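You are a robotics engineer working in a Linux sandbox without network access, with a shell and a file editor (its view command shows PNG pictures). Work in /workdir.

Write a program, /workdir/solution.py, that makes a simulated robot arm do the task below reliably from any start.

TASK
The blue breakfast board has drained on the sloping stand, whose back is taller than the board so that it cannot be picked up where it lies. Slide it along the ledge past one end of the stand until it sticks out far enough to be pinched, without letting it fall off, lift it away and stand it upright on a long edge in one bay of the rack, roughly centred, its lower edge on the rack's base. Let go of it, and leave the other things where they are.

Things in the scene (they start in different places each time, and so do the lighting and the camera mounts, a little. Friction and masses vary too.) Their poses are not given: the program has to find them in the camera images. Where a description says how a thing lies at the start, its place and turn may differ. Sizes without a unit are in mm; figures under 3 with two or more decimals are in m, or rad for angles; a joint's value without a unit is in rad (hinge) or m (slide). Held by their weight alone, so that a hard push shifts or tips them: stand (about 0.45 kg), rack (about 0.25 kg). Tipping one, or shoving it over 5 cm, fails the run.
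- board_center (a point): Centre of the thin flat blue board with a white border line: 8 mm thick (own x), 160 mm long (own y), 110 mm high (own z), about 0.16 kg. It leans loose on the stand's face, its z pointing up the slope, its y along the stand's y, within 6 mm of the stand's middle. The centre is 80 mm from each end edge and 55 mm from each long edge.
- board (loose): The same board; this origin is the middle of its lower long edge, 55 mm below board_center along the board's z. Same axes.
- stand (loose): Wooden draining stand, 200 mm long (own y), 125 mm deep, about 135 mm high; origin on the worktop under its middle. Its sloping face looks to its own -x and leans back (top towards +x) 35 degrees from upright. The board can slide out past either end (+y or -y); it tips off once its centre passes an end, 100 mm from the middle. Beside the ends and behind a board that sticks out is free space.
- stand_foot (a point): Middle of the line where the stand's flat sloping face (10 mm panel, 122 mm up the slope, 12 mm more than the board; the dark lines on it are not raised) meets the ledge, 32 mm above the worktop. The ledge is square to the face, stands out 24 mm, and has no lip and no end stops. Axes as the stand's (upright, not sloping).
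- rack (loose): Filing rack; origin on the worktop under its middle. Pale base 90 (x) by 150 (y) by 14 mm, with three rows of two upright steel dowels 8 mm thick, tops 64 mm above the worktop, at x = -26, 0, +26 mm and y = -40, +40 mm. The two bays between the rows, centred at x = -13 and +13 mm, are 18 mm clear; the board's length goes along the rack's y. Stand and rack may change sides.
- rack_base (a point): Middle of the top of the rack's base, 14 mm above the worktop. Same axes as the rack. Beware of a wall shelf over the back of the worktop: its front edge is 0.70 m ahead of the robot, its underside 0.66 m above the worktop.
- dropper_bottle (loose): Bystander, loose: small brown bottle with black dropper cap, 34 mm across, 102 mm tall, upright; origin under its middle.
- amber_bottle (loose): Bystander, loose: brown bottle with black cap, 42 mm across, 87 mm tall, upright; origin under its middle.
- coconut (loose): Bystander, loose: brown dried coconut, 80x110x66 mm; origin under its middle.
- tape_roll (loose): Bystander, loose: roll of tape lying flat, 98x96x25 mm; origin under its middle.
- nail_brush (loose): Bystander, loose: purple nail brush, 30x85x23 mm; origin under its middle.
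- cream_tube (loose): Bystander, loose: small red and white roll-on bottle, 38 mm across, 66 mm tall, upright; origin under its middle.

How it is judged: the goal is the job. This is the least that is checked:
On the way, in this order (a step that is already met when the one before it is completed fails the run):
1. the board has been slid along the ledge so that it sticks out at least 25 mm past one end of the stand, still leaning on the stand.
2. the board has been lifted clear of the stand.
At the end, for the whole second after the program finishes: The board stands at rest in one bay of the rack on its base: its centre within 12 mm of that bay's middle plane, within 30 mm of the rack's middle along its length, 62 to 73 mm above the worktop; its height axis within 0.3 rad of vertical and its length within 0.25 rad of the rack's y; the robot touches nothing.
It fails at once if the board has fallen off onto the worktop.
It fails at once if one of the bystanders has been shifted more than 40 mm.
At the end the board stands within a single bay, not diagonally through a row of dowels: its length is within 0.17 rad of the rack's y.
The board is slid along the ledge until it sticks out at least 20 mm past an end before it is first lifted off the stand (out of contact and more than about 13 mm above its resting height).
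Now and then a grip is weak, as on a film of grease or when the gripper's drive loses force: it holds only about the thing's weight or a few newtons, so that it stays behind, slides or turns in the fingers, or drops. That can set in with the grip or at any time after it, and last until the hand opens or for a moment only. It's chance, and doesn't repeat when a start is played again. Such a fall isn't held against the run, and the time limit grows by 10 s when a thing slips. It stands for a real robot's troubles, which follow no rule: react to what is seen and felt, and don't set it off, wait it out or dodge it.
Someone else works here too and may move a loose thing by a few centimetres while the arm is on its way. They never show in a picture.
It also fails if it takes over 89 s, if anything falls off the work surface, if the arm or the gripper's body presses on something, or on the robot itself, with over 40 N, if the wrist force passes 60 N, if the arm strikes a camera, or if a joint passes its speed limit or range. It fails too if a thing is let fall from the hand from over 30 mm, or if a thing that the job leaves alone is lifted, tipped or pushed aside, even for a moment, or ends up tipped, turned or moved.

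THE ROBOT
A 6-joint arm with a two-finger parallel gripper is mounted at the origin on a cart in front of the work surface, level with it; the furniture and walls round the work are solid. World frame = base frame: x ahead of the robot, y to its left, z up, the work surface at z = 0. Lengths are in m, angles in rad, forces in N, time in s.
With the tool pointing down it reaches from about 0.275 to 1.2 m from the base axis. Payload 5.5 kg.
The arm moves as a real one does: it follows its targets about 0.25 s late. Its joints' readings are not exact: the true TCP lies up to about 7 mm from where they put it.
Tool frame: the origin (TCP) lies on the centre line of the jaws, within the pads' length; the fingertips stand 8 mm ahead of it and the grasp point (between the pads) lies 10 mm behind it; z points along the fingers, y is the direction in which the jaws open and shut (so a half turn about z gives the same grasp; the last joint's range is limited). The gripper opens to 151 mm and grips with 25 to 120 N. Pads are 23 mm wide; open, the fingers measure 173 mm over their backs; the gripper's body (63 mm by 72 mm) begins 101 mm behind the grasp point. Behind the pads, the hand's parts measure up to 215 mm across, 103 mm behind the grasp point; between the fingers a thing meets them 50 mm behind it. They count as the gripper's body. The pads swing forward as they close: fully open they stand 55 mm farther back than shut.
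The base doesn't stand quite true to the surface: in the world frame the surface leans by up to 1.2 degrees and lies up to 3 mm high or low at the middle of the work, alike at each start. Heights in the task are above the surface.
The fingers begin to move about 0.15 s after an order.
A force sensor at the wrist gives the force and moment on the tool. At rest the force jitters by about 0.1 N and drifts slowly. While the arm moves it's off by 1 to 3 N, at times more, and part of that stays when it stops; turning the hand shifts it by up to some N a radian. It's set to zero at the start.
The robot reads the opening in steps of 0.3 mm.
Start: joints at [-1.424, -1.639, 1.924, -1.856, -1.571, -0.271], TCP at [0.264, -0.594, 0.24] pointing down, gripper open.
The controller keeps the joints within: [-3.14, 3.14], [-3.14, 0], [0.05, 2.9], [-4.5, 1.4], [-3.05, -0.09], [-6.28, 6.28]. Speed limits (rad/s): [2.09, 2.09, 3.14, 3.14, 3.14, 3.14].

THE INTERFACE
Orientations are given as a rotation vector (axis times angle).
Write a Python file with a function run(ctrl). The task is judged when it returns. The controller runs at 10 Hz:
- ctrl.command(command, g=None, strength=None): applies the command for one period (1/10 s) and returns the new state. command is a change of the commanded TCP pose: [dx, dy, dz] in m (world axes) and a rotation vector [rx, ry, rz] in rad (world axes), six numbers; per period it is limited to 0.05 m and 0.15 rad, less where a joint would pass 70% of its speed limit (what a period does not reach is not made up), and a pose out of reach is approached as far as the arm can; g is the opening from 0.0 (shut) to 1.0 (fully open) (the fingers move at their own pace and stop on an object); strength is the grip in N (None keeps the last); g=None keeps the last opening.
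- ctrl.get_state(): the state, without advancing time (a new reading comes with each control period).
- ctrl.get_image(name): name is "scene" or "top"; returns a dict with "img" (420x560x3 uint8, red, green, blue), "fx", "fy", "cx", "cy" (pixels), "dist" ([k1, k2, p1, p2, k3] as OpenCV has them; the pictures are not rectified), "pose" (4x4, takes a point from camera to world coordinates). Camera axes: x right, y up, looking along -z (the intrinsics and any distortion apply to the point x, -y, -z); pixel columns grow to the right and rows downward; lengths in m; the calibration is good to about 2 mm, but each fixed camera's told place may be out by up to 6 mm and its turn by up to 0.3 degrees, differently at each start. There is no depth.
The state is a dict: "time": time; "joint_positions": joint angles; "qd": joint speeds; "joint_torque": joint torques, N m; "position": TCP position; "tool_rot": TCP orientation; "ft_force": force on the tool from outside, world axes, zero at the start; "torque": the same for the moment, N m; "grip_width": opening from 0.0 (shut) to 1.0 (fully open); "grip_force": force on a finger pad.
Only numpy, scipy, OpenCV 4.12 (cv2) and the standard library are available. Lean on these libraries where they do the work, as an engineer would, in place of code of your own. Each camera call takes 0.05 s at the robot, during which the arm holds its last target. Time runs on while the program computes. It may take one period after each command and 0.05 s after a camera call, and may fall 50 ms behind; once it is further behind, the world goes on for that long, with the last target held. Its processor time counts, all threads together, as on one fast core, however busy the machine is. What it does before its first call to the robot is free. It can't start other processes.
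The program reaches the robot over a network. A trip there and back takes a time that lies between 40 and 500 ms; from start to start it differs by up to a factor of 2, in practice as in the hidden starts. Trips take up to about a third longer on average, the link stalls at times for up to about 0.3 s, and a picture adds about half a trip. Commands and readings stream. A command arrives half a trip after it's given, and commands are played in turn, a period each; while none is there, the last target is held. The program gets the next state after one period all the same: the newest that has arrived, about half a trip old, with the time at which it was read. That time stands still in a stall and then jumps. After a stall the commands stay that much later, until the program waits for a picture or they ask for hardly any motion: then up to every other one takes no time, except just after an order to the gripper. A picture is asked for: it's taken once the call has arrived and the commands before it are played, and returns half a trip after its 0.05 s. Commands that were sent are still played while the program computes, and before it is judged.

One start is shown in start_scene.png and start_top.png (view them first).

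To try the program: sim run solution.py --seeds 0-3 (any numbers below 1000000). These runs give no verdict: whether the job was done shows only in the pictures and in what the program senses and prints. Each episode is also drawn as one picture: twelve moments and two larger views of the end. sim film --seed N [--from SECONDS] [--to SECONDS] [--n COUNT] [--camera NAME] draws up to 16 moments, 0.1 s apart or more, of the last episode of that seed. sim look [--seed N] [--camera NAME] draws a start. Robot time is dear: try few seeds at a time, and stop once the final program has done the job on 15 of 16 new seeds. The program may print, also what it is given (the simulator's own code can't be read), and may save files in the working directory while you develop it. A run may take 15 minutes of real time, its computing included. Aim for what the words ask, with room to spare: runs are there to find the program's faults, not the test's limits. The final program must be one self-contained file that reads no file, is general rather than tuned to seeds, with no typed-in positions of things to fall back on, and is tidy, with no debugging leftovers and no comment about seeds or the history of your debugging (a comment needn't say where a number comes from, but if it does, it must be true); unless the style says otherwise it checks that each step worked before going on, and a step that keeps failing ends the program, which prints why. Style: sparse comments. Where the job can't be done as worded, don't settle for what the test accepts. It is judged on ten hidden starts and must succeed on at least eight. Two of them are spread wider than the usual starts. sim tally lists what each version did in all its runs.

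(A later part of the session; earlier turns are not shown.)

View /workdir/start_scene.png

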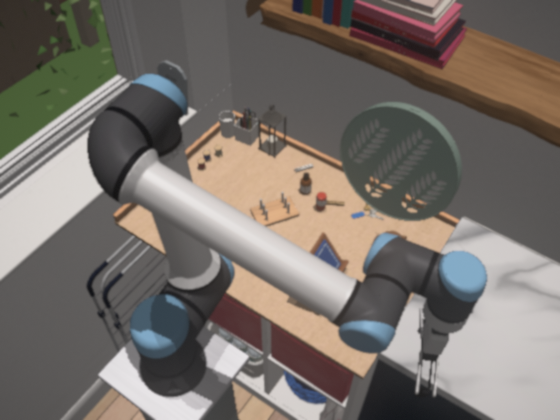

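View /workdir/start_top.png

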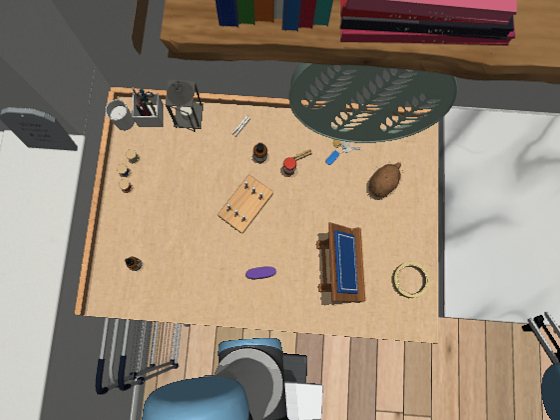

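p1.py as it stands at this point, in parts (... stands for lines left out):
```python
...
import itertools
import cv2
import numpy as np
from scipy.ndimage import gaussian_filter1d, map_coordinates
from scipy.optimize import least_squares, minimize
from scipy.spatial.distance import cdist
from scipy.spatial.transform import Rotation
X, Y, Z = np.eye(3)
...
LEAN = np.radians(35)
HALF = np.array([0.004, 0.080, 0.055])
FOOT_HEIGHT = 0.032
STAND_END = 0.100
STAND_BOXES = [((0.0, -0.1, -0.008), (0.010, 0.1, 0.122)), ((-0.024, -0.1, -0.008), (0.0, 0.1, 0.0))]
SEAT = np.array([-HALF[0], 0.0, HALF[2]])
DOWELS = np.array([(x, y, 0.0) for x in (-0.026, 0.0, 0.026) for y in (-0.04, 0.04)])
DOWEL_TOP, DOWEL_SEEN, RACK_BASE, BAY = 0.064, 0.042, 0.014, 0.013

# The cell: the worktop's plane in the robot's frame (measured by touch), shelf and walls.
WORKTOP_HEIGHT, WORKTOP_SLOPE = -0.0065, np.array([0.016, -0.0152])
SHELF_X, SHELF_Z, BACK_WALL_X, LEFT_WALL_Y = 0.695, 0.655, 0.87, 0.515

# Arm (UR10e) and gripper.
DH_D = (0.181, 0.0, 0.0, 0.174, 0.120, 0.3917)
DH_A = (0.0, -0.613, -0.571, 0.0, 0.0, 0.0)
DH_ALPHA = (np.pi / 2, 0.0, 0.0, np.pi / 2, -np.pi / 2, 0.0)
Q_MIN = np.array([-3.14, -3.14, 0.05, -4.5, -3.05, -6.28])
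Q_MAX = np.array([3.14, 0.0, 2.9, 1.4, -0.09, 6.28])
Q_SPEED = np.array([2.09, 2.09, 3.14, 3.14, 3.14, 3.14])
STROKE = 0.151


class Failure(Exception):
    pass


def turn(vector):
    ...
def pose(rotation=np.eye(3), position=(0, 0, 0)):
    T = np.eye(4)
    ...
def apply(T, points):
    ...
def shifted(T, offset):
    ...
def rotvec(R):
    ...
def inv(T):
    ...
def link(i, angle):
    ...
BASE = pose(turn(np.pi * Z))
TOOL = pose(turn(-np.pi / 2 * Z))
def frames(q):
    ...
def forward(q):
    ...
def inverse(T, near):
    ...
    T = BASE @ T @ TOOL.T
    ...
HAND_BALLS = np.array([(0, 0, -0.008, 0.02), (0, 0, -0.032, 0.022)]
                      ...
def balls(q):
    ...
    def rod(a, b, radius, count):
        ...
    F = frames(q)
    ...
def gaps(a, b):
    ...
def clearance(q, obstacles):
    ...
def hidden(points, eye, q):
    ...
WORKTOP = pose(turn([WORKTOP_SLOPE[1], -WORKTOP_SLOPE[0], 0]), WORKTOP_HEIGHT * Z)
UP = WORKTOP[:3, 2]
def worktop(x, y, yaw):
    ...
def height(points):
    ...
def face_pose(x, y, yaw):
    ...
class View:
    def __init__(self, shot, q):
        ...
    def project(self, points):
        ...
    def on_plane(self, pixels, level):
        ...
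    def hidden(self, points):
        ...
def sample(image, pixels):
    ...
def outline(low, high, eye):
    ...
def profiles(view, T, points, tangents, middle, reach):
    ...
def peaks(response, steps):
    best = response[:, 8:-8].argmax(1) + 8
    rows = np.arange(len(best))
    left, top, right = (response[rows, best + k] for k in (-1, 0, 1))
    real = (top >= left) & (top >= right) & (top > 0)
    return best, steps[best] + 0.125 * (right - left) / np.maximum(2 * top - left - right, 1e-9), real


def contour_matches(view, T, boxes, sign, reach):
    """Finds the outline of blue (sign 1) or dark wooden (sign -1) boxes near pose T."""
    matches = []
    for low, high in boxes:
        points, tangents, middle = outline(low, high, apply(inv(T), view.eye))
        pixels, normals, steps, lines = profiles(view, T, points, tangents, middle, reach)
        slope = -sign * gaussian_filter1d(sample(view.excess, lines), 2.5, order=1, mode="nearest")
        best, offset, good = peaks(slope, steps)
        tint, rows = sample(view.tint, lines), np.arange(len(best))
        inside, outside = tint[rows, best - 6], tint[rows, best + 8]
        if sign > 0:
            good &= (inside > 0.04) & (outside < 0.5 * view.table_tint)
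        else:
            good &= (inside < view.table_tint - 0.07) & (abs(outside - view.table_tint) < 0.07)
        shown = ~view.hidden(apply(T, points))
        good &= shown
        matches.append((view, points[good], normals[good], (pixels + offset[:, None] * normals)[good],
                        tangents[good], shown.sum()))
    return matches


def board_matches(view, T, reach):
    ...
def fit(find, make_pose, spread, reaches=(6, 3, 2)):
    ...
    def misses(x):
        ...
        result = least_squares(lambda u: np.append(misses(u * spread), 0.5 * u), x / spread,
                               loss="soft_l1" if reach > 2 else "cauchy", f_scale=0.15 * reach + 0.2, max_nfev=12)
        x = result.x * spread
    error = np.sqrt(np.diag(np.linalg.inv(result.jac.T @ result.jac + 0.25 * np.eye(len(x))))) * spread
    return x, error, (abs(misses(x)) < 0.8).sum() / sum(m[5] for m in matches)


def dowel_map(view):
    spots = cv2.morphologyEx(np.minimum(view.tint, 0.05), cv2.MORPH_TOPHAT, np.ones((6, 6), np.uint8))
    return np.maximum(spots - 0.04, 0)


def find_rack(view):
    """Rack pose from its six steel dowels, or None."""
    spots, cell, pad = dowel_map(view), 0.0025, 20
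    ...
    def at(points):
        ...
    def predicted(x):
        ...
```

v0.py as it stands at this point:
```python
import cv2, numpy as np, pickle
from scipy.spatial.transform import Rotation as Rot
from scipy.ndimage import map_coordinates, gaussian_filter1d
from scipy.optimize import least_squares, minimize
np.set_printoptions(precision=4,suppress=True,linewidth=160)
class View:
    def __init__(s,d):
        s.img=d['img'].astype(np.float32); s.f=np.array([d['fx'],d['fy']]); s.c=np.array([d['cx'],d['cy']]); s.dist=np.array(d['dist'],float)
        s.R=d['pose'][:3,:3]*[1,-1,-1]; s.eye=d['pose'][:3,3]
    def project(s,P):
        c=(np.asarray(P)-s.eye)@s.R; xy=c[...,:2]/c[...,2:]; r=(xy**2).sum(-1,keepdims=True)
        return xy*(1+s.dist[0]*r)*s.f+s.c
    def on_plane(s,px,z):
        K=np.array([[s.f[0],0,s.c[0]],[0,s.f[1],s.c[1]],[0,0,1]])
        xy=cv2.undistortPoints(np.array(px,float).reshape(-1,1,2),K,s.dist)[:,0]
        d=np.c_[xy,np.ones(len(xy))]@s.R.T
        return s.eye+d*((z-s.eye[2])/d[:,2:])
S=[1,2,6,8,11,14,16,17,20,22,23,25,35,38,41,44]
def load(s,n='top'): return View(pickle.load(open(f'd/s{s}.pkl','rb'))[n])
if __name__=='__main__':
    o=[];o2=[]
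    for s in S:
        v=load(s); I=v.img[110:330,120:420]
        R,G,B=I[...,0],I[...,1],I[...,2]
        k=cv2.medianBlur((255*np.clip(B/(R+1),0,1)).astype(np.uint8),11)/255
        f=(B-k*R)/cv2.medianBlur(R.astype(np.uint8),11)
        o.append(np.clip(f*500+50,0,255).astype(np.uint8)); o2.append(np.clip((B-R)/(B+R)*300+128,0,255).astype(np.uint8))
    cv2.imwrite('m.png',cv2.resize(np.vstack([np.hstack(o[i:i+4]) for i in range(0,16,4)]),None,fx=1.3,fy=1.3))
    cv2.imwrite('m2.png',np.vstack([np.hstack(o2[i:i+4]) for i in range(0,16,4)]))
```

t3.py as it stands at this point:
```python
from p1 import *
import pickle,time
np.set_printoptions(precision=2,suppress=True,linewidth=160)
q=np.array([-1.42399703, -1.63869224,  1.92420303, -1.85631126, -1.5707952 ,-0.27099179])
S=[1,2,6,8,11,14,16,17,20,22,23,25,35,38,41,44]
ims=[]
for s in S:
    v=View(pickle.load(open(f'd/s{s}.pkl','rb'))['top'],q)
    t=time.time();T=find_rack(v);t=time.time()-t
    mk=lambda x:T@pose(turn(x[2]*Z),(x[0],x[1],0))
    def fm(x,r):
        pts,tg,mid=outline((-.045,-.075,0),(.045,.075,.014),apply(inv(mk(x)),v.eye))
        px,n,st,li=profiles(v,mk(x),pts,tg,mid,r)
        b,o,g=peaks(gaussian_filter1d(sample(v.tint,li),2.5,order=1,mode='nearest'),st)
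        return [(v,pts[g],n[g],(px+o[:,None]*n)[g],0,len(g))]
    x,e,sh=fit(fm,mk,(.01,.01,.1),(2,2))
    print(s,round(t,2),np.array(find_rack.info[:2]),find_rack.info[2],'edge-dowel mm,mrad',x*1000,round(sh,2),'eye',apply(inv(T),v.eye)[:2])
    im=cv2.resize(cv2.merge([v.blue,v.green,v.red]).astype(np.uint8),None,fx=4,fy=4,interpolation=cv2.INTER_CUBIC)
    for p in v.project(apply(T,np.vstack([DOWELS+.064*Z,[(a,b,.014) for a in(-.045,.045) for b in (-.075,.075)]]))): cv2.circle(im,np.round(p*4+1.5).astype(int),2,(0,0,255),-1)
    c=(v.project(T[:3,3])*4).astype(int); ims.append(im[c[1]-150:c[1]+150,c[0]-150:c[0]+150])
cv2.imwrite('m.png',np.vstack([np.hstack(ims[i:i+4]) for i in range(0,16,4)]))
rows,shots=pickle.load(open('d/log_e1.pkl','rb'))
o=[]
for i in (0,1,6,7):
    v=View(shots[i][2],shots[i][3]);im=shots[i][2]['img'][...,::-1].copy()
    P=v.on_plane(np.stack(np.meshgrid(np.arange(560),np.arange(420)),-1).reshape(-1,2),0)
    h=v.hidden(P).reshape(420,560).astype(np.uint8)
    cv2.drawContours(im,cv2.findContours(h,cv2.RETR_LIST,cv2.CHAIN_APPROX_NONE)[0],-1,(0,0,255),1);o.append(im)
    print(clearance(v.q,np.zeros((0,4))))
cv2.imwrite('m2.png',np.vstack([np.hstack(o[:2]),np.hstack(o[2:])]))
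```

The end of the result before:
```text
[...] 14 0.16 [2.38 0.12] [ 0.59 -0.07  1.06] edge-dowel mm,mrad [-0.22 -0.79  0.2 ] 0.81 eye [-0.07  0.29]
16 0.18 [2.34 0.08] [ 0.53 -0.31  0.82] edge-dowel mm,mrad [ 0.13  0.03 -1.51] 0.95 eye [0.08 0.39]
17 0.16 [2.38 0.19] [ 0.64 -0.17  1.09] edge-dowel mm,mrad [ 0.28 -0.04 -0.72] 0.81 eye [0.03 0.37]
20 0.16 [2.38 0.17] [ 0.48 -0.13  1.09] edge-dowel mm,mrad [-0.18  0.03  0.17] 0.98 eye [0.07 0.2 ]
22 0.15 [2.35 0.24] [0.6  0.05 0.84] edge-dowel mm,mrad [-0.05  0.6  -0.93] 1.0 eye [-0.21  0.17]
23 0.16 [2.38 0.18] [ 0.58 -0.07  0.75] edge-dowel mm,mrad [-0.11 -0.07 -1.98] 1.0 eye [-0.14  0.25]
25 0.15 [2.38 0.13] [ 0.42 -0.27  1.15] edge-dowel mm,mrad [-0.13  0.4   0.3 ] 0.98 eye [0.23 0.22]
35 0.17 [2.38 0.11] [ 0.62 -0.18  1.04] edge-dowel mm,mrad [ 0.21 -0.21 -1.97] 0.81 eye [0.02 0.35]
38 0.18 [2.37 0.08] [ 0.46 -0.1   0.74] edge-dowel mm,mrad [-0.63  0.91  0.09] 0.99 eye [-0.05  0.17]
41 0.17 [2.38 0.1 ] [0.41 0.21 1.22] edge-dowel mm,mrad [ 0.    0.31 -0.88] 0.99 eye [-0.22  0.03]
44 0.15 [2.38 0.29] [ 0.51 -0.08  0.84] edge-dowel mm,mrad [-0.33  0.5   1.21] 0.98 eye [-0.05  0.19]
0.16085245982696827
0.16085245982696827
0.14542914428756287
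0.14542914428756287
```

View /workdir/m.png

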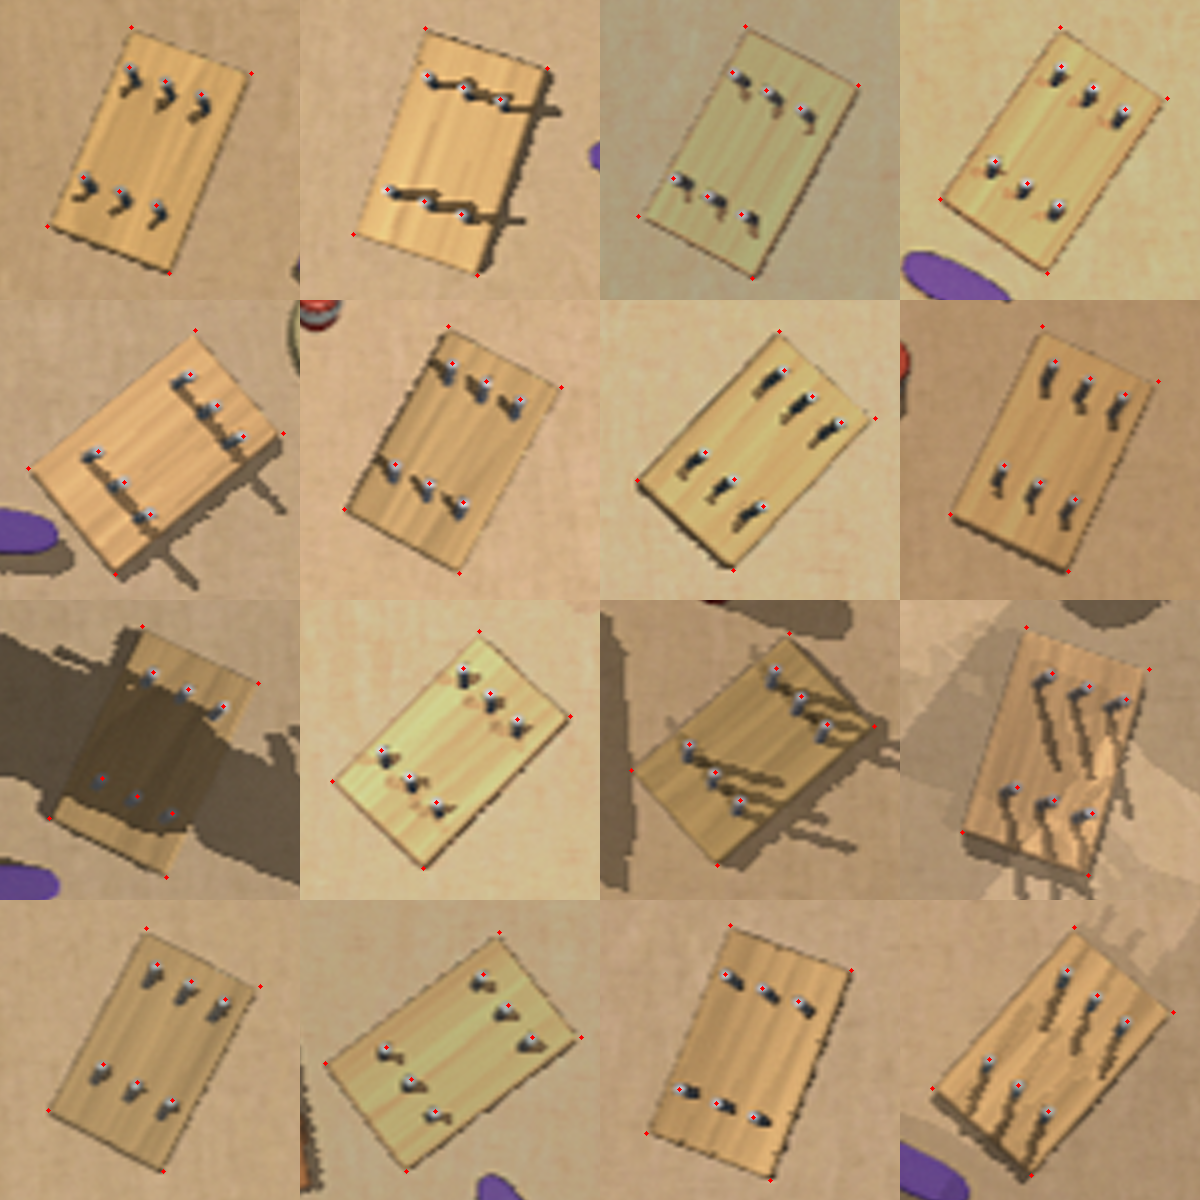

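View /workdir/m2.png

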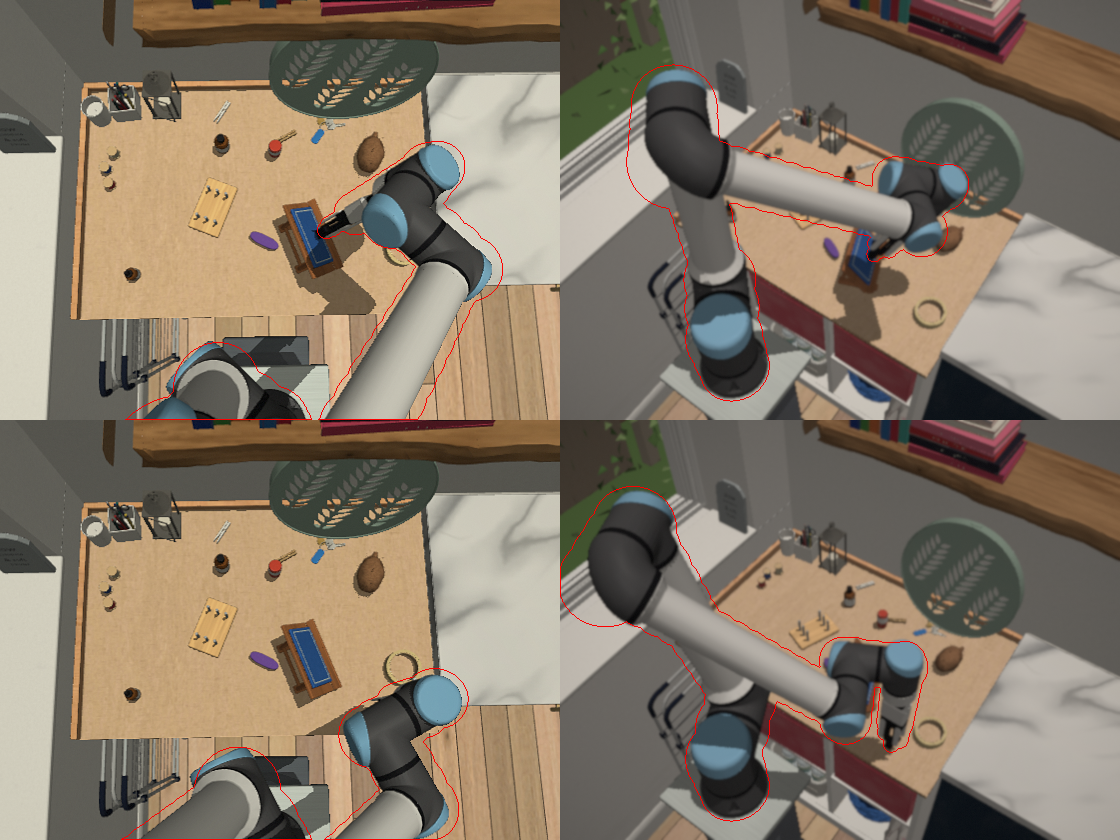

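```bash
cd /workdir; python3 - <<'E'
s=open('p1.py').read()
a=s.index('def contour_matches'); b=s.index('def fit(')
s=s[:a]+'''def contour(view, T, box, image, accept, reach, skip_axis=None, held=False):
    """Where `image` rises outwards near the outline of a box at pose T, as matches for fit()."""
    points, tangents, middle = outline(*box, apply(inv(T), view.eye))
    shown = held | ~view.hidden(apply(T, points))
    if skip_axis is not None:
        shown &= tangents[:, skip_axis] == 0
    pixels, normals, steps, lines = profiles(view, T, points, tangents, middle, reach)
    best, offset, good = peaks(gaussian_filter1d(sample(image, lines), 2.5, order=1, mode="nearest"), steps)
    rows = np.arange(len(best))
    good &= shown & accept(lines[rows, best - 6], lines[rows, best + 8])
    return points[good], normals[good], (pixels + offset[:, None] * normals)[good], shown.sum()


def board_contour(view, T, reach):
    def accept(inside, outside):
        return (sample(view.tint, inside) > 0.03) & (sample(view.tint, outside) < 0.4 * view.table_tint)

    return [contour(view, T, (-HALF, HALF), -view.excess, accept, reach)]


def stand_contour(view, T, reach):
    def accept(inside, outside):
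        return ((sample(view.tint, inside) < view.table_tint - 0.06)
                & (abs(sample(view.tint, outside) - view.table_tint) < 0.07))

    return [contour(view, T, box, view.excess, accept, reach, skip_axis=1) for box in STAND_BOXES]


def finger_contour(view, T, reach):
    value = np.maximum(view.red, view.blue)

    def accept(inside, outside):
        return sample(value, inside) < 0.7 * sample(value, outside)

    return [contour(view, T, FINGERS, value, accept, reach, skip_axis=0, held=True)]


def fit(parts, spread, reaches=(7, 3, 2)):
    """Fits parameters (zero at the guess) to parts given as (view, contour finder, pose function).

    Returns the parameters, their standard errors and the share of the visible contour that fits.
    """
    def misses(x):
        return np.concatenate([((view.project(apply(place(x), points)) - seen) * normals).sum(1)
                               for view, place, points, normals, seen, _ in matches])

    spread = np.array(spread)
    x = np.zeros(len(spread))
    for reach in reaches:
        matches = [(view, place, *match) for view, find, place in parts for match in find(view, place(x), reach)]
        if sum(len(match[2]) for match in matches) < 6:
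            return x, spread, 0.0
        result = least_squares(lambda u: np.append(misses(u * spread), 0.7 * u), x / spread, max_nfev=8,
                               loss="soft_l1" if reach > 2 else "cauchy", f_scale=0.15 * reach + 0.3, xtol=1e-3)
        x = result.x * spread
    error = np.sqrt(np.diag(np.linalg.inv(result.jac.T @ result.jac + 0.1 * np.eye(len(x))))) * spread
    return x, error, (abs(misses(x)) < 0.9).sum() / sum(match[5] for match in matches)


def blue_patches(view, level):
    """(x, y, direction of the short side) of board-sized blue patches over the worktop."""
    mask = ((view.tint > 0.03) & (view.green > 0.9 * view.red)).astype(np.uint8)
    mask = cv2.morphologyEx(mask, cv2.MORPH_CLOSE, np.ones((3, 3), np.uint8))
    for border in cv2.findContours(mask, cv2.RETR_EXTERNAL, cv2.CHAIN_APPROX_NONE)[0]:
        if 100 < cv2.contourArea(border) < 4000:
            points = view.on_plane(border[:, 0], level)
            (x, y), (w, h), angle = cv2.minAreaRect(points[:, :2].astype(np.float32))
            if 0.2 < x < 0.9 and abs(y) < 0.55 and 0.09 < max(w, h) < 0.22 and view.hidden(points).mean() < 0.7:
                yield x, y, np.radians(angle) + (np.pi / 2 if w > h else 0)


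def seated(face, slid):
    return face @ pose(position=SEAT + slid * Y)


def fit_seated(view, face, slid, reaches=(7, 3, 2)):
    """Refines a face pose by the board that leans on it: (share that fits, face, worst error)."""
    centre = face @ pose(position=slid * Y) @ inv(face_pose(0, 0, 0)) @ WORKTOP

    def moved(x):
        return centre @ pose(turn(x[2] * Z), (x[0], x[1], 0)) @ inv(centre) @ face

    x, error, share = fit([(view, board_contour, lambda x: seated(moved(x), slid))], (0.02, 0.02, 0.2), reaches)
    return share, moved(x), error[:2].max()


def find_on_stand(view, face=None, slid=0.0):
    """The stand's face pose and how far the board is slid from its middle, or None."""
    fits = [] if face is None else [fit_seated(view, face, slid)]
    if not fits or fits[0][0] < 0.75:
        for x, y, angle in blue_patches(view, 0.08):
            for yaw in (angle, angle + np.pi):
                foot = np.array([x, y]) - seated(face_pose(0, 0, yaw), slid)[:2, 3]
                fits.append(fit_seated(view, face_pose(*foot, yaw), slid))
    share, face, error = max(fits, key=lambda f: f[0] * (f[2] < 0.003), default=(0, None, 0))
    if share < 0.65 or error > 0.003:
        return None
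    board = face @ pose(position=slid * Y)
    fits = []
    for guess in (slid, -0.07, -0.035, 0.0, 0.035, 0.07):
        x, _, ends = fit([(view, stand_contour, lambda x: board @ pose(position=-(guess + x[0]) * Y))], [0.02])
        fits.append((ends, guess + x[0]))
        if ends > 0.6:
            break
    ends, slid = max(fits)
    find_on_stand.info = share, error, ends
    return (board @ pose(position=-slid * Y), slid) if ends > 0.25 else None


def box_corners(low, high):
    return np.array(list(itertools.product(*zip(low, high))))


def find_bystanders(view, face, slid, rack):
    """Everything else that stands out from the worktop, as columns of balls."""
    mask = (abs(cv2.blur(view.tint, (2, 2)) - view.table_tint) > 0.09).astype(np.uint8)
    mask |= np.maximum(view.red, view.blue) < 35
    purple = ((view.tint > 0) & (view.green < 0.85 * view.red)).astype(np.uint8)
    mask[cv2.dilate(purple, np.ones((5, 5), np.uint8)) > 0] = 0
    base = face @ inv(face_pose(0, 0, 0)) @ WORKTOP
    stand = np.vstack([apply(face, box_corners((-0.028, -0.105, -0.014), (0.014, 0.105, 0.128))[[0, 2, 4, 5, 6, 7]]),
                       apply(face, box_corners((-0.004, -0.105, 0), (0, 0.105, 0.128))),
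                       apply(base, box_corners((-0.035, -0.085, 0), (0.11, 0.085, 0.02)))])
    for points in (stand, apply(seated(face, slid), box_corners(-HALF - 0.005, HALF + 0.005)),
                   apply(rack, box_corners((-0.05, -0.08, 0), (0.05, 0.08, 0.04)))):
        cv2.fillConvexPoly(mask, cv2.convexHull(np.round(view.project(points)).astype(np.int32)), 0)
    mask = cv2.morphologyEx(mask, cv2.MORPH_OPEN, np.ones((4, 4), np.uint8))
    points = view.on_plane(np.argwhere(mask[::4, ::4])[:, ::-1] * 4, 0.04)
    points = points[(abs(points[:, 0] - 0.58) < 0.29) & (abs(points[:, 1] - 0.03) < 0.44)]
    points = points[~view.hidden(points)]
    points = np.vstack([points, points + 0.025 * UP, points + 0.05 * UP, apply(rack, DOWELS + 0.055 * Z)])
    return np.c_[points, np.full(len(points), 0.01)]
'''+s[s.index('\n\ndef dowel_map'):]
s=s.replace("STROKE = 0.151","STROKE = 0.151\nFINGERS = ((-0.0115, -0.011, -0.035), (0.0115, 0.011, 0.008))")
open('p1.py','w').write(s)
E
cat > t4.py <<'E'
from p1 import *
import pickle,time
np.set_printoptions(precision=3,suppress=True,linewidth=160)
q=np.array([-1.42399703, -1.63869224,  1.92420303, -1.85631126, -1.5707952 ,-0.27099179])
S=[1,2,6,8,11,14,16,17,20,22,23,25,35,38,41,44]
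ims=[]
for s in S:
    v=View(pickle.load(open(f'd/s{s}.pkl','rb'))['top'],q)
    t=time.time();F,b=find_on_stand(v);t=time.time()-t
    T=find_rack(v);t2=time.time();O=find_bystanders(v,F,b,T)
    print(s,round(t,2),round(time.time()-t2,2),F[:3,3],round(b*1000,1),np.array(find_on_stand.info),len(O))
    im=cv2.merge([v.blue,v.green,v.red]).astype(np.uint8)
    for p in v.project(O[:len(O)//3-2,:3]): cv2.circle(im,np.round(p).astype(int),1,(0,255,0),-1)
    ims.append(im[80:340,70:450])
cv2.imwrite('m.png',np.vstack([np.hstack(ims[i:i+4]) for i in range(0,16,4)]))
rows,shots=pickle.load(open('d/log_e1.pkl','rb'))
for i in (0,2,4):
    v=View(shots[i][2],shots[i][3]);F,b=find_on_stand(v);print(F[:3,3]*1000,F[:3,1],b,find_on_stand.info)
    H=forward(v.q)
    print(fit([(v,finger_contour,lambda x:shifted(H,x[0]*F[:3,1]))],[.008]))
E
python3 t4.py
```

View /workdir/m.png

```text
1 0.2 0.01 [ 0.488 -0.14   0.035] -3.7 [0.833 0.001 0.941] 909
2 0.22 0.01 [ 0.429 -0.183  0.035] -0.7 [0.984 0.001 1.   ] 720
6 0.15 0.01 [ 0.664 -0.112  0.038] 1.2 [0.905 0.001 0.794] 693
8 0.31 0.01 [0.626 0.069 0.034] -1.8 [0.841 0.001 0.574] 792
11 0.16 0.01 [0.472 0.221 0.03 ] -1.7 [1.    0.001 0.985] 930
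14 0.18 0.01 [0.473 0.109 0.031] 2.3 [0.952 0.001 0.985] 849
16 0.29 0.01 [0.615 0.078 0.034] -2.5 [0.937 0.001 0.824] 816
17 0.17 0.01 [0.446 0.097 0.031] -0.8 [0.849 0.001 0.868] 774
20 0.17 0.01 [0.444 0.114 0.031] 5.7 [0.857 0.001 1.   ] 693
22 0.27 0.01 [ 0.587 -0.333  0.04 ] -3.4 [0.984 0.001 1.   ] 783
23 0.16 0.01 [0.631 0.125 0.034] -0.9 [0.992 0.001 0.912] 777
25 0.16 0.01 [0.509 0.062 0.033] 3.1 [0.825 0.001 0.838] 726
35 0.17 0.01 [0.485 0.157 0.031] 4.2 [0.881 0.001 1.   ] 600
38 0.16 0.01 [0.451 0.04  0.032] -5.2 [0.921 0.001 0.971] 663
41 0.16 0.01 [ 0.635 -0.152  0.038] 4.9 [0.817 0.001 0.912] 630
44 0.18 0.01 [0.436 0.226 0.029] 5.9 [0.857 0.001 0.897] 771
[ 487.601 -140.981   35.454] [-0.936 -0.353 -0.01 ] -0.003662156916270135 (np.float64(0.8017241379310345), np.float64(0.0008344586619350421), np.float64(0.9264705882352942))
(array([0.]), array([0.001]), np.float64(0.7916666666666666))
[ 487.938 -138.883   35.427] [-0.935 -0.354 -0.01 ] -0.0035189982753061635 (np.float64(0.8230088495575221), np.float64(0.0008534878170213294), np.float64(0.8235294117647058))
(array([-0.]), array([0.001]), np.float64(0.6666666666666666))
[ 487.643 -136.906   35.393] [-0.934 -0.357 -0.01 ] -0.0034000844356043298 (np.float64(0.7876106194690266), np.float64(0.0008551752020980985), np.float64(0.8823529411764706))
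(array([-0.]), array([0.001]), np.float64(0.8333333333333334))
```

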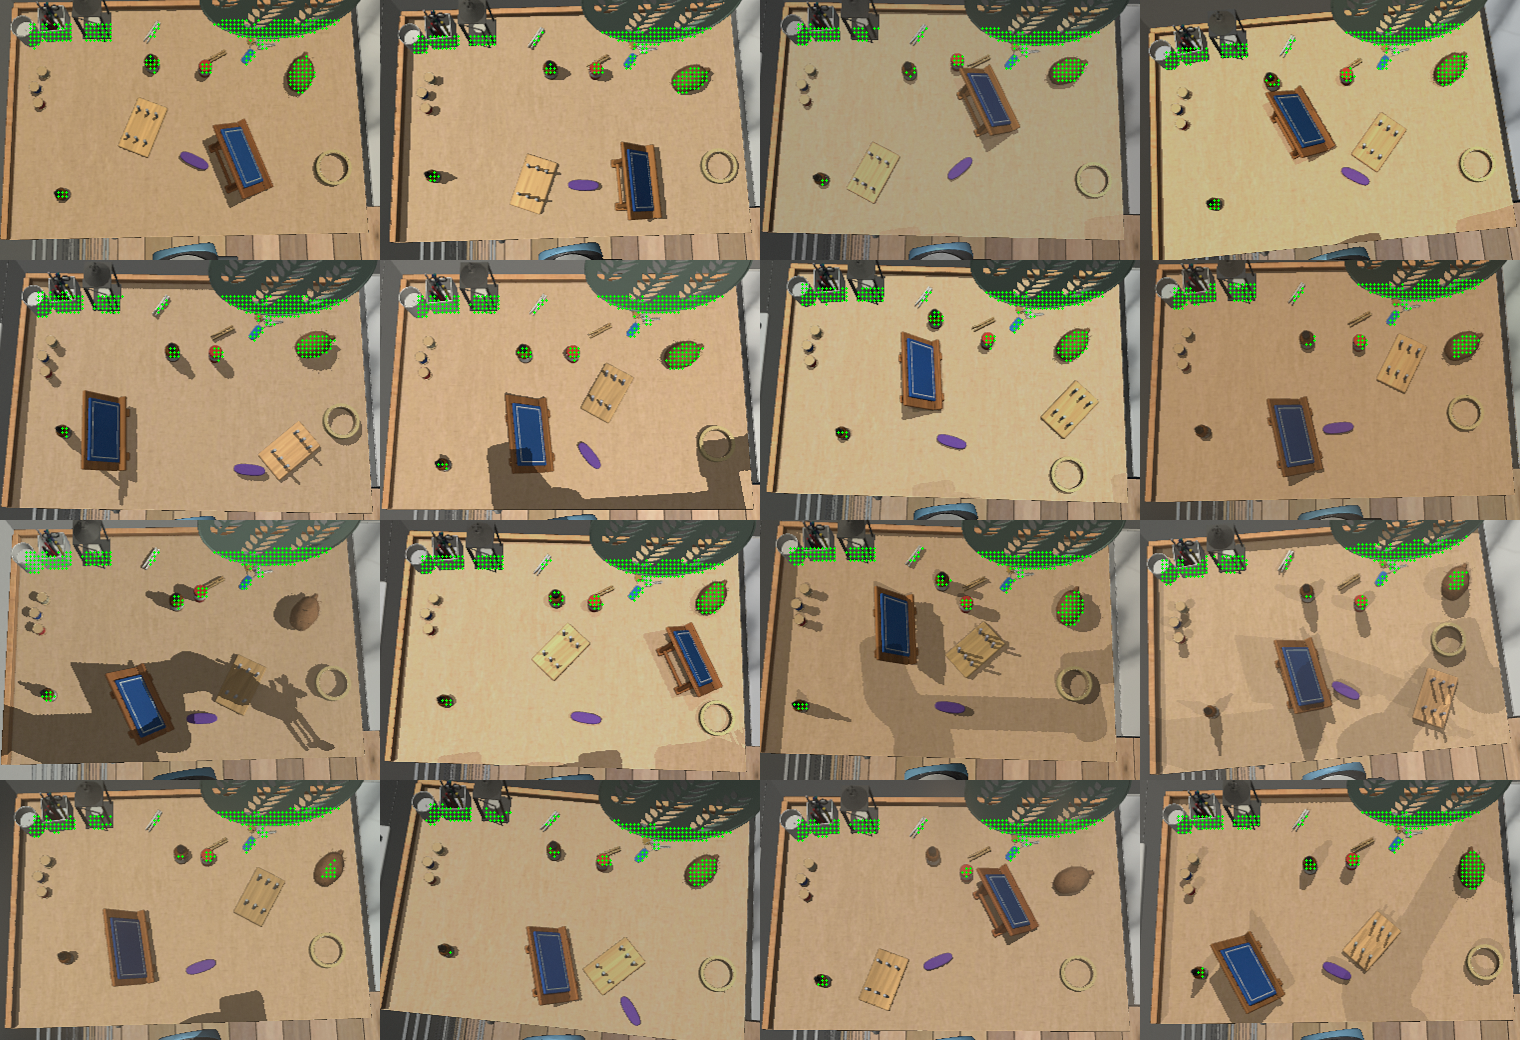

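```bash
cd /workdir; python3 - <<'E'
s=open('p1.py').read()
s=s.replace('''        result = least_squares(lambda u: np.append(misses(u * spread), 0.7 * u), x / spread, max_nfev=8,
                               loss="soft_l1" if reach > 2 else "cauchy", f_scale=0.15 * reach + 0.3, xtol=1e-3)
        x = result.x * spread
''','''        result = least_squares(lambda u: np.append(misses(x + u * spread), 0.7 * (x / spread + u)), 0 * x, ftol=1e-3,
                               loss="soft_l1" if reach > 2 else "cauchy", f_scale=0.15 * reach + 0.3, max_nfev=12)
        x = x + result.x * spread
''')
open('p1.py','w').write(s)
E
python3 t4.py | head -5; cat > t5.py <<'E'
from p1 import *
import pickle,time
np.set_printoptions(precision=2,suppress=True,linewidth=160)
q=np.array([-1.42399703, -1.63869224,  1.92420303, -1.85631126, -1.5707952 ,-0.27099179])
S=[1,2,6,8,11,14,16,17,20,22,23,25,35,38,41,44]
ims=[]
for s in S:
    v=View(pickle.load(open(f'd/s{s}.pkl','rb'))['top'],q)
    g=v.green/(v.red+1);g=g-np.median(g[150:300,120:400]);t=v.tint-v.table_tint
    d=np.log((v.green+1)/np.median(v.green[150:300,120:400]))
    ims.append(np.dstack([128+500*t,128+500*g,200+120*d]).clip(0,255).astype(np.uint8)[80:340,70:450])
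    if s==1:
        F,b=find_on_stand(v);T=seated(F,b);p,n,se,c=board_contour(v,T,2)[0];print(c,len(p));print(np.c_[p*1000,((v.project(apply(T,p))-se)*n).sum(1)][::3])
m=np.vstack([np.hstack(ims[i:i+4]) for i in range(0,16,4)])
cv2.imwrite('m.png',m[...,1]);cv2.imwrite('m2.png',m[...,2])
E
python3 t5.py
```

View /workdir/m.png

```text
1 0.14 0.01 [ 0.488 -0.14   0.035] -3.7 [0.833 0.001 0.941] 909
2 0.18 0.01 [ 0.429 -0.183  0.035] -0.7 [0.984 0.001 1.   ] 720
6 0.12 0.01 [ 0.664 -0.112  0.038] 1.1 [0.905 0.001 0.794] 693
8 0.28 0.01 [0.626 0.069 0.034] -1.8 [0.833 0.001 0.574] 792
11 0.15 0.01 [0.472 0.221 0.03 ] -1.7 [1.    0.001 0.985] 930
126 126
[[ -4.   -74.   -55.     0.23]
 [ -4.   -62.   -55.     0.4 ]
 [ -4.   -50.   -55.     0.15]
 [ -4.   -38.   -55.     0.34]
 [ -4.   -26.   -55.     0.65]
 [ -4.   -14.   -55.     0.28]
 [ -4.    -2.   -55.     0.63]
 [ -4.    10.   -55.     0.74]
 [ -4.    22.   -55.     0.71]
 [ -4.    34.   -55.     0.95]
 [ -4.    46.   -55.     0.96]
 [ -4.    58.   -55.     0.91]
 [ -4.    70.   -55.     1.2 ]
 [  4.   -70.    55.     0.96]
 [  4.   -58.    55.     0.99]
 [  4.   -46.    55.     0.99]
 [  4.   -34.    55.     0.97]
 [  4.   -22.    55.     0.83]
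 [  4.   -10.    55.     0.84]
 [  4.     2.    55.     0.73]
 [  4.    14.    55.     0.64]
 [  4.    26.    55.     0.46]
 [  4.    38.    55.     0.48]
 [  4.    50.    55.     0.56]
 [  4.    62.    55.     0.4 ]
 [  4.    74.    55.     0.19]
 [ -4.   -80.   -41.     0.72]
 [ -4.   -80.   -29.     0.44]
 [ -4.   -80.   -17.     0.4 ]
 [ -4.   -80.    -5.     0.51]
 [ -4.   -80.     7.     0.41]
 [ -4.   -80.    19.     0.11]
 [ -4.   -80.    31.     0.3 ]
 [ -4.   -80.    43.     0.27]
 [  4.    80.   -45.     0.19]
 [  4.    80.   -33.     0.09]
 [  4.    80.   -21.     0.24]
 [  4.    80.    -9.     0.29]
 [  4.    80.     3.     0.38]
 [  4.    80.    15.     0.26]
 [  4.    80.    27.     0.55]
 [  4.    80.    39.     0.64]]
```

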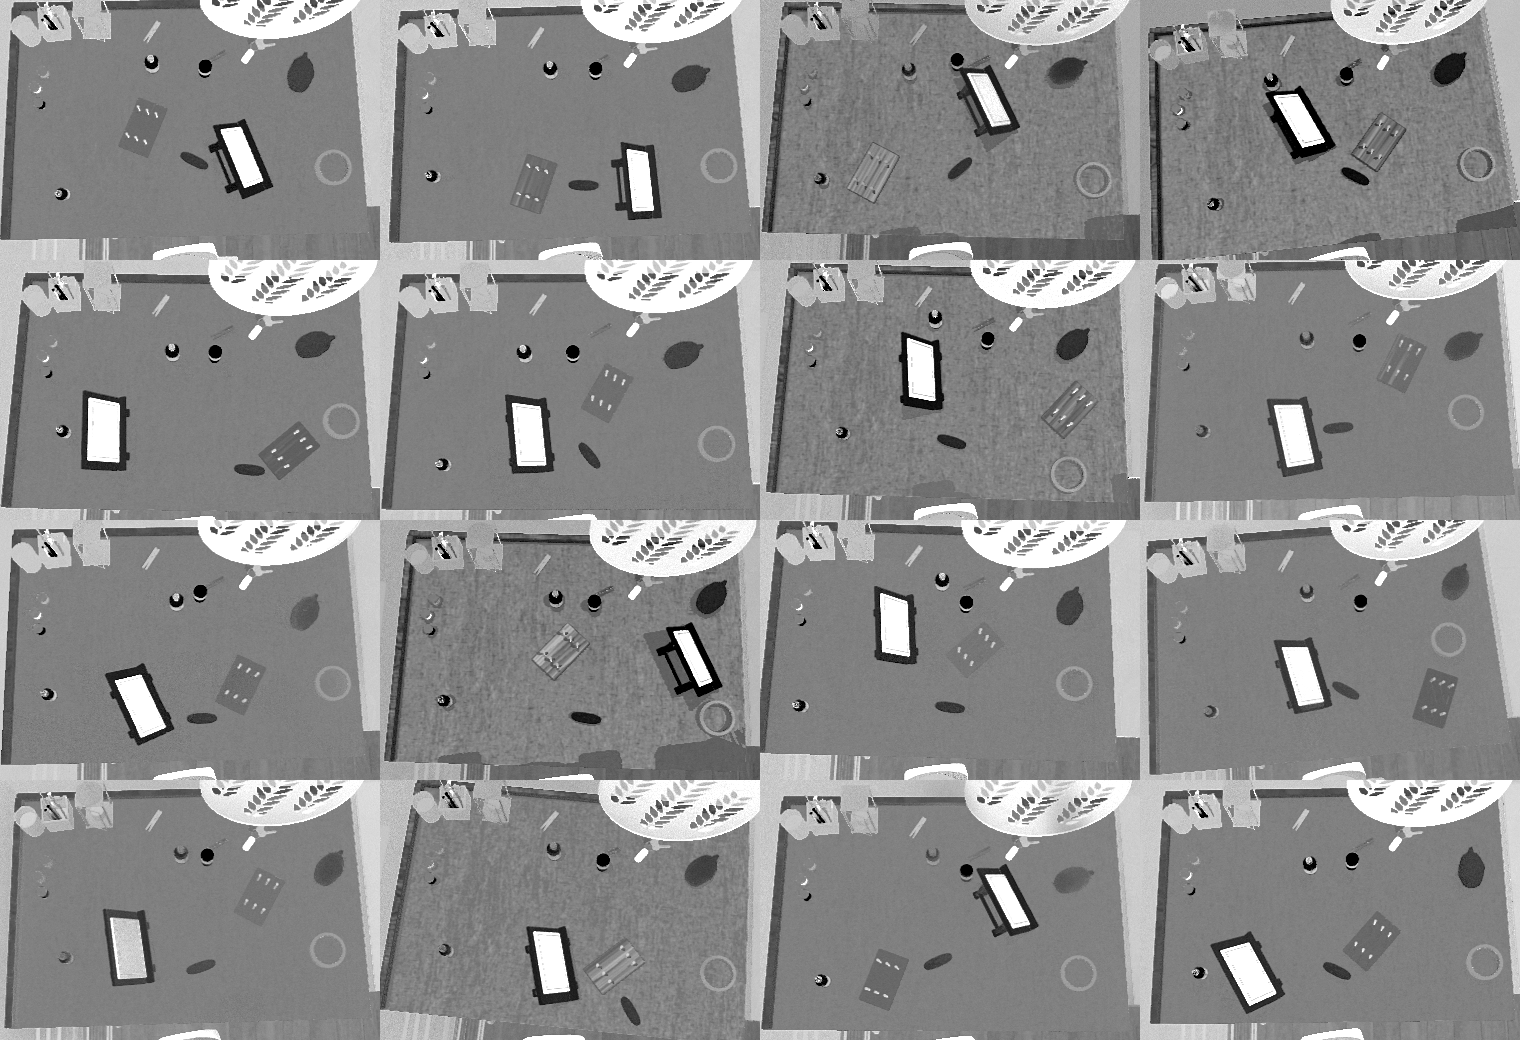

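```bash
cd /workdir; python3 - <<'E'
s=open('p1.py').read()
a=s.index('def fit('); b=s.index('def blue_patches')
s=s[:a]+'''def fit(parts, spread, reaches=(7, 3, 2)):
    """Fits parameters (zero at the guess) to parts given as (view, contour finder, pose function).

    Returns the parameters, their standard errors and the share of the visible contour that fits.
    One more, hidden, parameter takes up the blur that makes an outline look too large or small.
    """
    def misses(x):
        return np.concatenate([((view.project(apply(place(x[:-1]), points)) - seen) * normals).sum(1) - x[-1]
                               for view, place, points, normals, seen, _ in matches])

    spread = np.append(spread, 0.25)
    x = np.zeros(len(spread))
    for reach in reaches:
        matches = [(view, place, *match) for view, find, place in parts for match in find(view, place(x[:-1]), reach)]
        if sum(len(match[2]) for match in matches) < 6:
            return x[:-1], spread[:-1], 0.0
        result = least_squares(lambda u: np.append(misses(x + u * spread), 0.7 * (x / spread + u)), 0 * x, ftol=1e-3,
                               loss=lambda z: robust(z, len(x), reach > 2), f_scale=0.15 * reach + 0.3, max_nfev=12)
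        x = x + result.x * spread
    error = np.sqrt(np.diag(np.linalg.inv(result.jac.T @ result.jac))) * spread
    return x[:-1], error[:-1], (abs(misses(x)) < 0.8).sum() / sum(match[5] for match in matches)


def robust(z, priors, gentle):
    """Loss for least_squares that discounts outliers but leaves the trailing priors quadratic."""
    t = 1 + z
    rho = np.array([2 * (t ** 0.5 - 1), t ** -0.5, 0 * t] if gentle else [np.log(t), 1 / t, 0 * t])
    rho[0, -priors:], rho[1, -priors:] = z[-priors:], 1
    return rho


'''+s[b:]
s=s.replace('''    mask = (abs(cv2.blur(view.tint, (2, 2)) - view.table_tint) > 0.09).astype(np.uint8)
    mask |= np.maximum(view.red, view.blue) < 35
''','''    wood = abs(view.tint - view.table_tint) < 0.02
    warmth = view.green / (view.red + 1)
    brown = (warmth < min(np.median(warmth[wood]), WOOD_WARMTH) - 0.025) & (view.green < 0.8 * np.median(view.green[wood]))
    mask = (brown | (abs(view.tint - view.table_tint) > 0.07)).astype(np.uint8)
''')
s=s.replace("# Arm (UR10e)","WOOD_WARMTH = 0.81\n\n# Arm (UR10e)").replace("0.515\n\nWOOD","0.515\nWOOD")
open('p1.py','w').write(s)
E
sed -i 's/len(O))$/len(O),np.median((v.green\/(v.red+1))[150:300,120:400]))/' t4.py; python3 t4.py
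```

View /workdir/m.png

```text
1 0.2 0.01 [ 0.487 -0.14   0.035] -3.9 [1. 0. 1.] 906 0.82539684
2 0.25 0.01 [ 0.429 -0.183  0.035] -0.7 [1. 0. 1.] 723 0.83732057
6 0.17 0.01 [ 0.662 -0.113  0.038] 0.5 [1.    0.001 0.971] 702 0.90229887
8 0.18 0.01 [0.625 0.068 0.034] -2.8 [1.    0.    0.853] 789 0.8960396
11 0.21 0.01 [0.471 0.221 0.03 ] -1.8 [1. 0. 1.] 918 0.8402062
14 0.18 0.01 [0.472 0.109 0.031] 2.2 [1. 0. 1.] 861 0.8309179
16 0.32 0.01 [0.614 0.078 0.034] -3.0 [1. 0. 1.] 792 0.8786408
17 0.19 0.02 [0.445 0.097 0.031] -1.0 [0.992 0.    1.   ] 876 0.8054054
20 0.24 0.02 [0.444 0.114 0.031] 5.7 [0.984 0.    1.   ] 804 0.84444445
22 0.36 0.02 [ 0.586 -0.333  0.04 ] -3.4 [1. 0. 1.] 771 0.8851675
23 0.2 0.02 [0.631 0.125 0.034] -1.1 [1. 0. 1.] 798 0.8194444
25 0.18 0.02 [0.509 0.062 0.033] 3.2 [1. 0. 1.] 783 0.8368421
35 0.24 0.02 [0.485 0.158 0.031] 4.1 [0.96 0.   1.  ] 720 0.84183675
38 0.17 0.01 [0.451 0.04  0.032] -5.2 [1. 0. 1.] 708 0.86170214
41 0.2 0.02 [ 0.634 -0.153  0.038] 4.7 [1. 0. 1.] 717 0.8351064
44 0.2 0.02 [0.435 0.226 0.029] 5.5 [1. 0. 1.] 756 0.82539684
[ 486.824 -140.397   35.433] [-0.937 -0.349 -0.01 ] -0.003909504627392084 (np.float64(1.0), np.float64(0.00045925337293626197), np.float64(1.0))
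(array([-0.]), array([0.001]), np.float64(0.9166666666666666))
[ 487.082 -138.236   35.404] [-0.937 -0.35  -0.01 ] -0.003874468458669704 (np.float64(1.0), np.float64(0.0004590662052847229), np.float64(1.0))
(array([-0.001]), array([0.001]), np.float64(0.875))
[ 486.672 -136.243   35.367] [-0.936 -0.352 -0.01 ] -0.00387170946784001 (np.float64(1.0), np.float64(0.000460662882582965), np.float64(1.0))
(array([-0.001]), array([0.001]), np.float64(0.9166666666666666))
```

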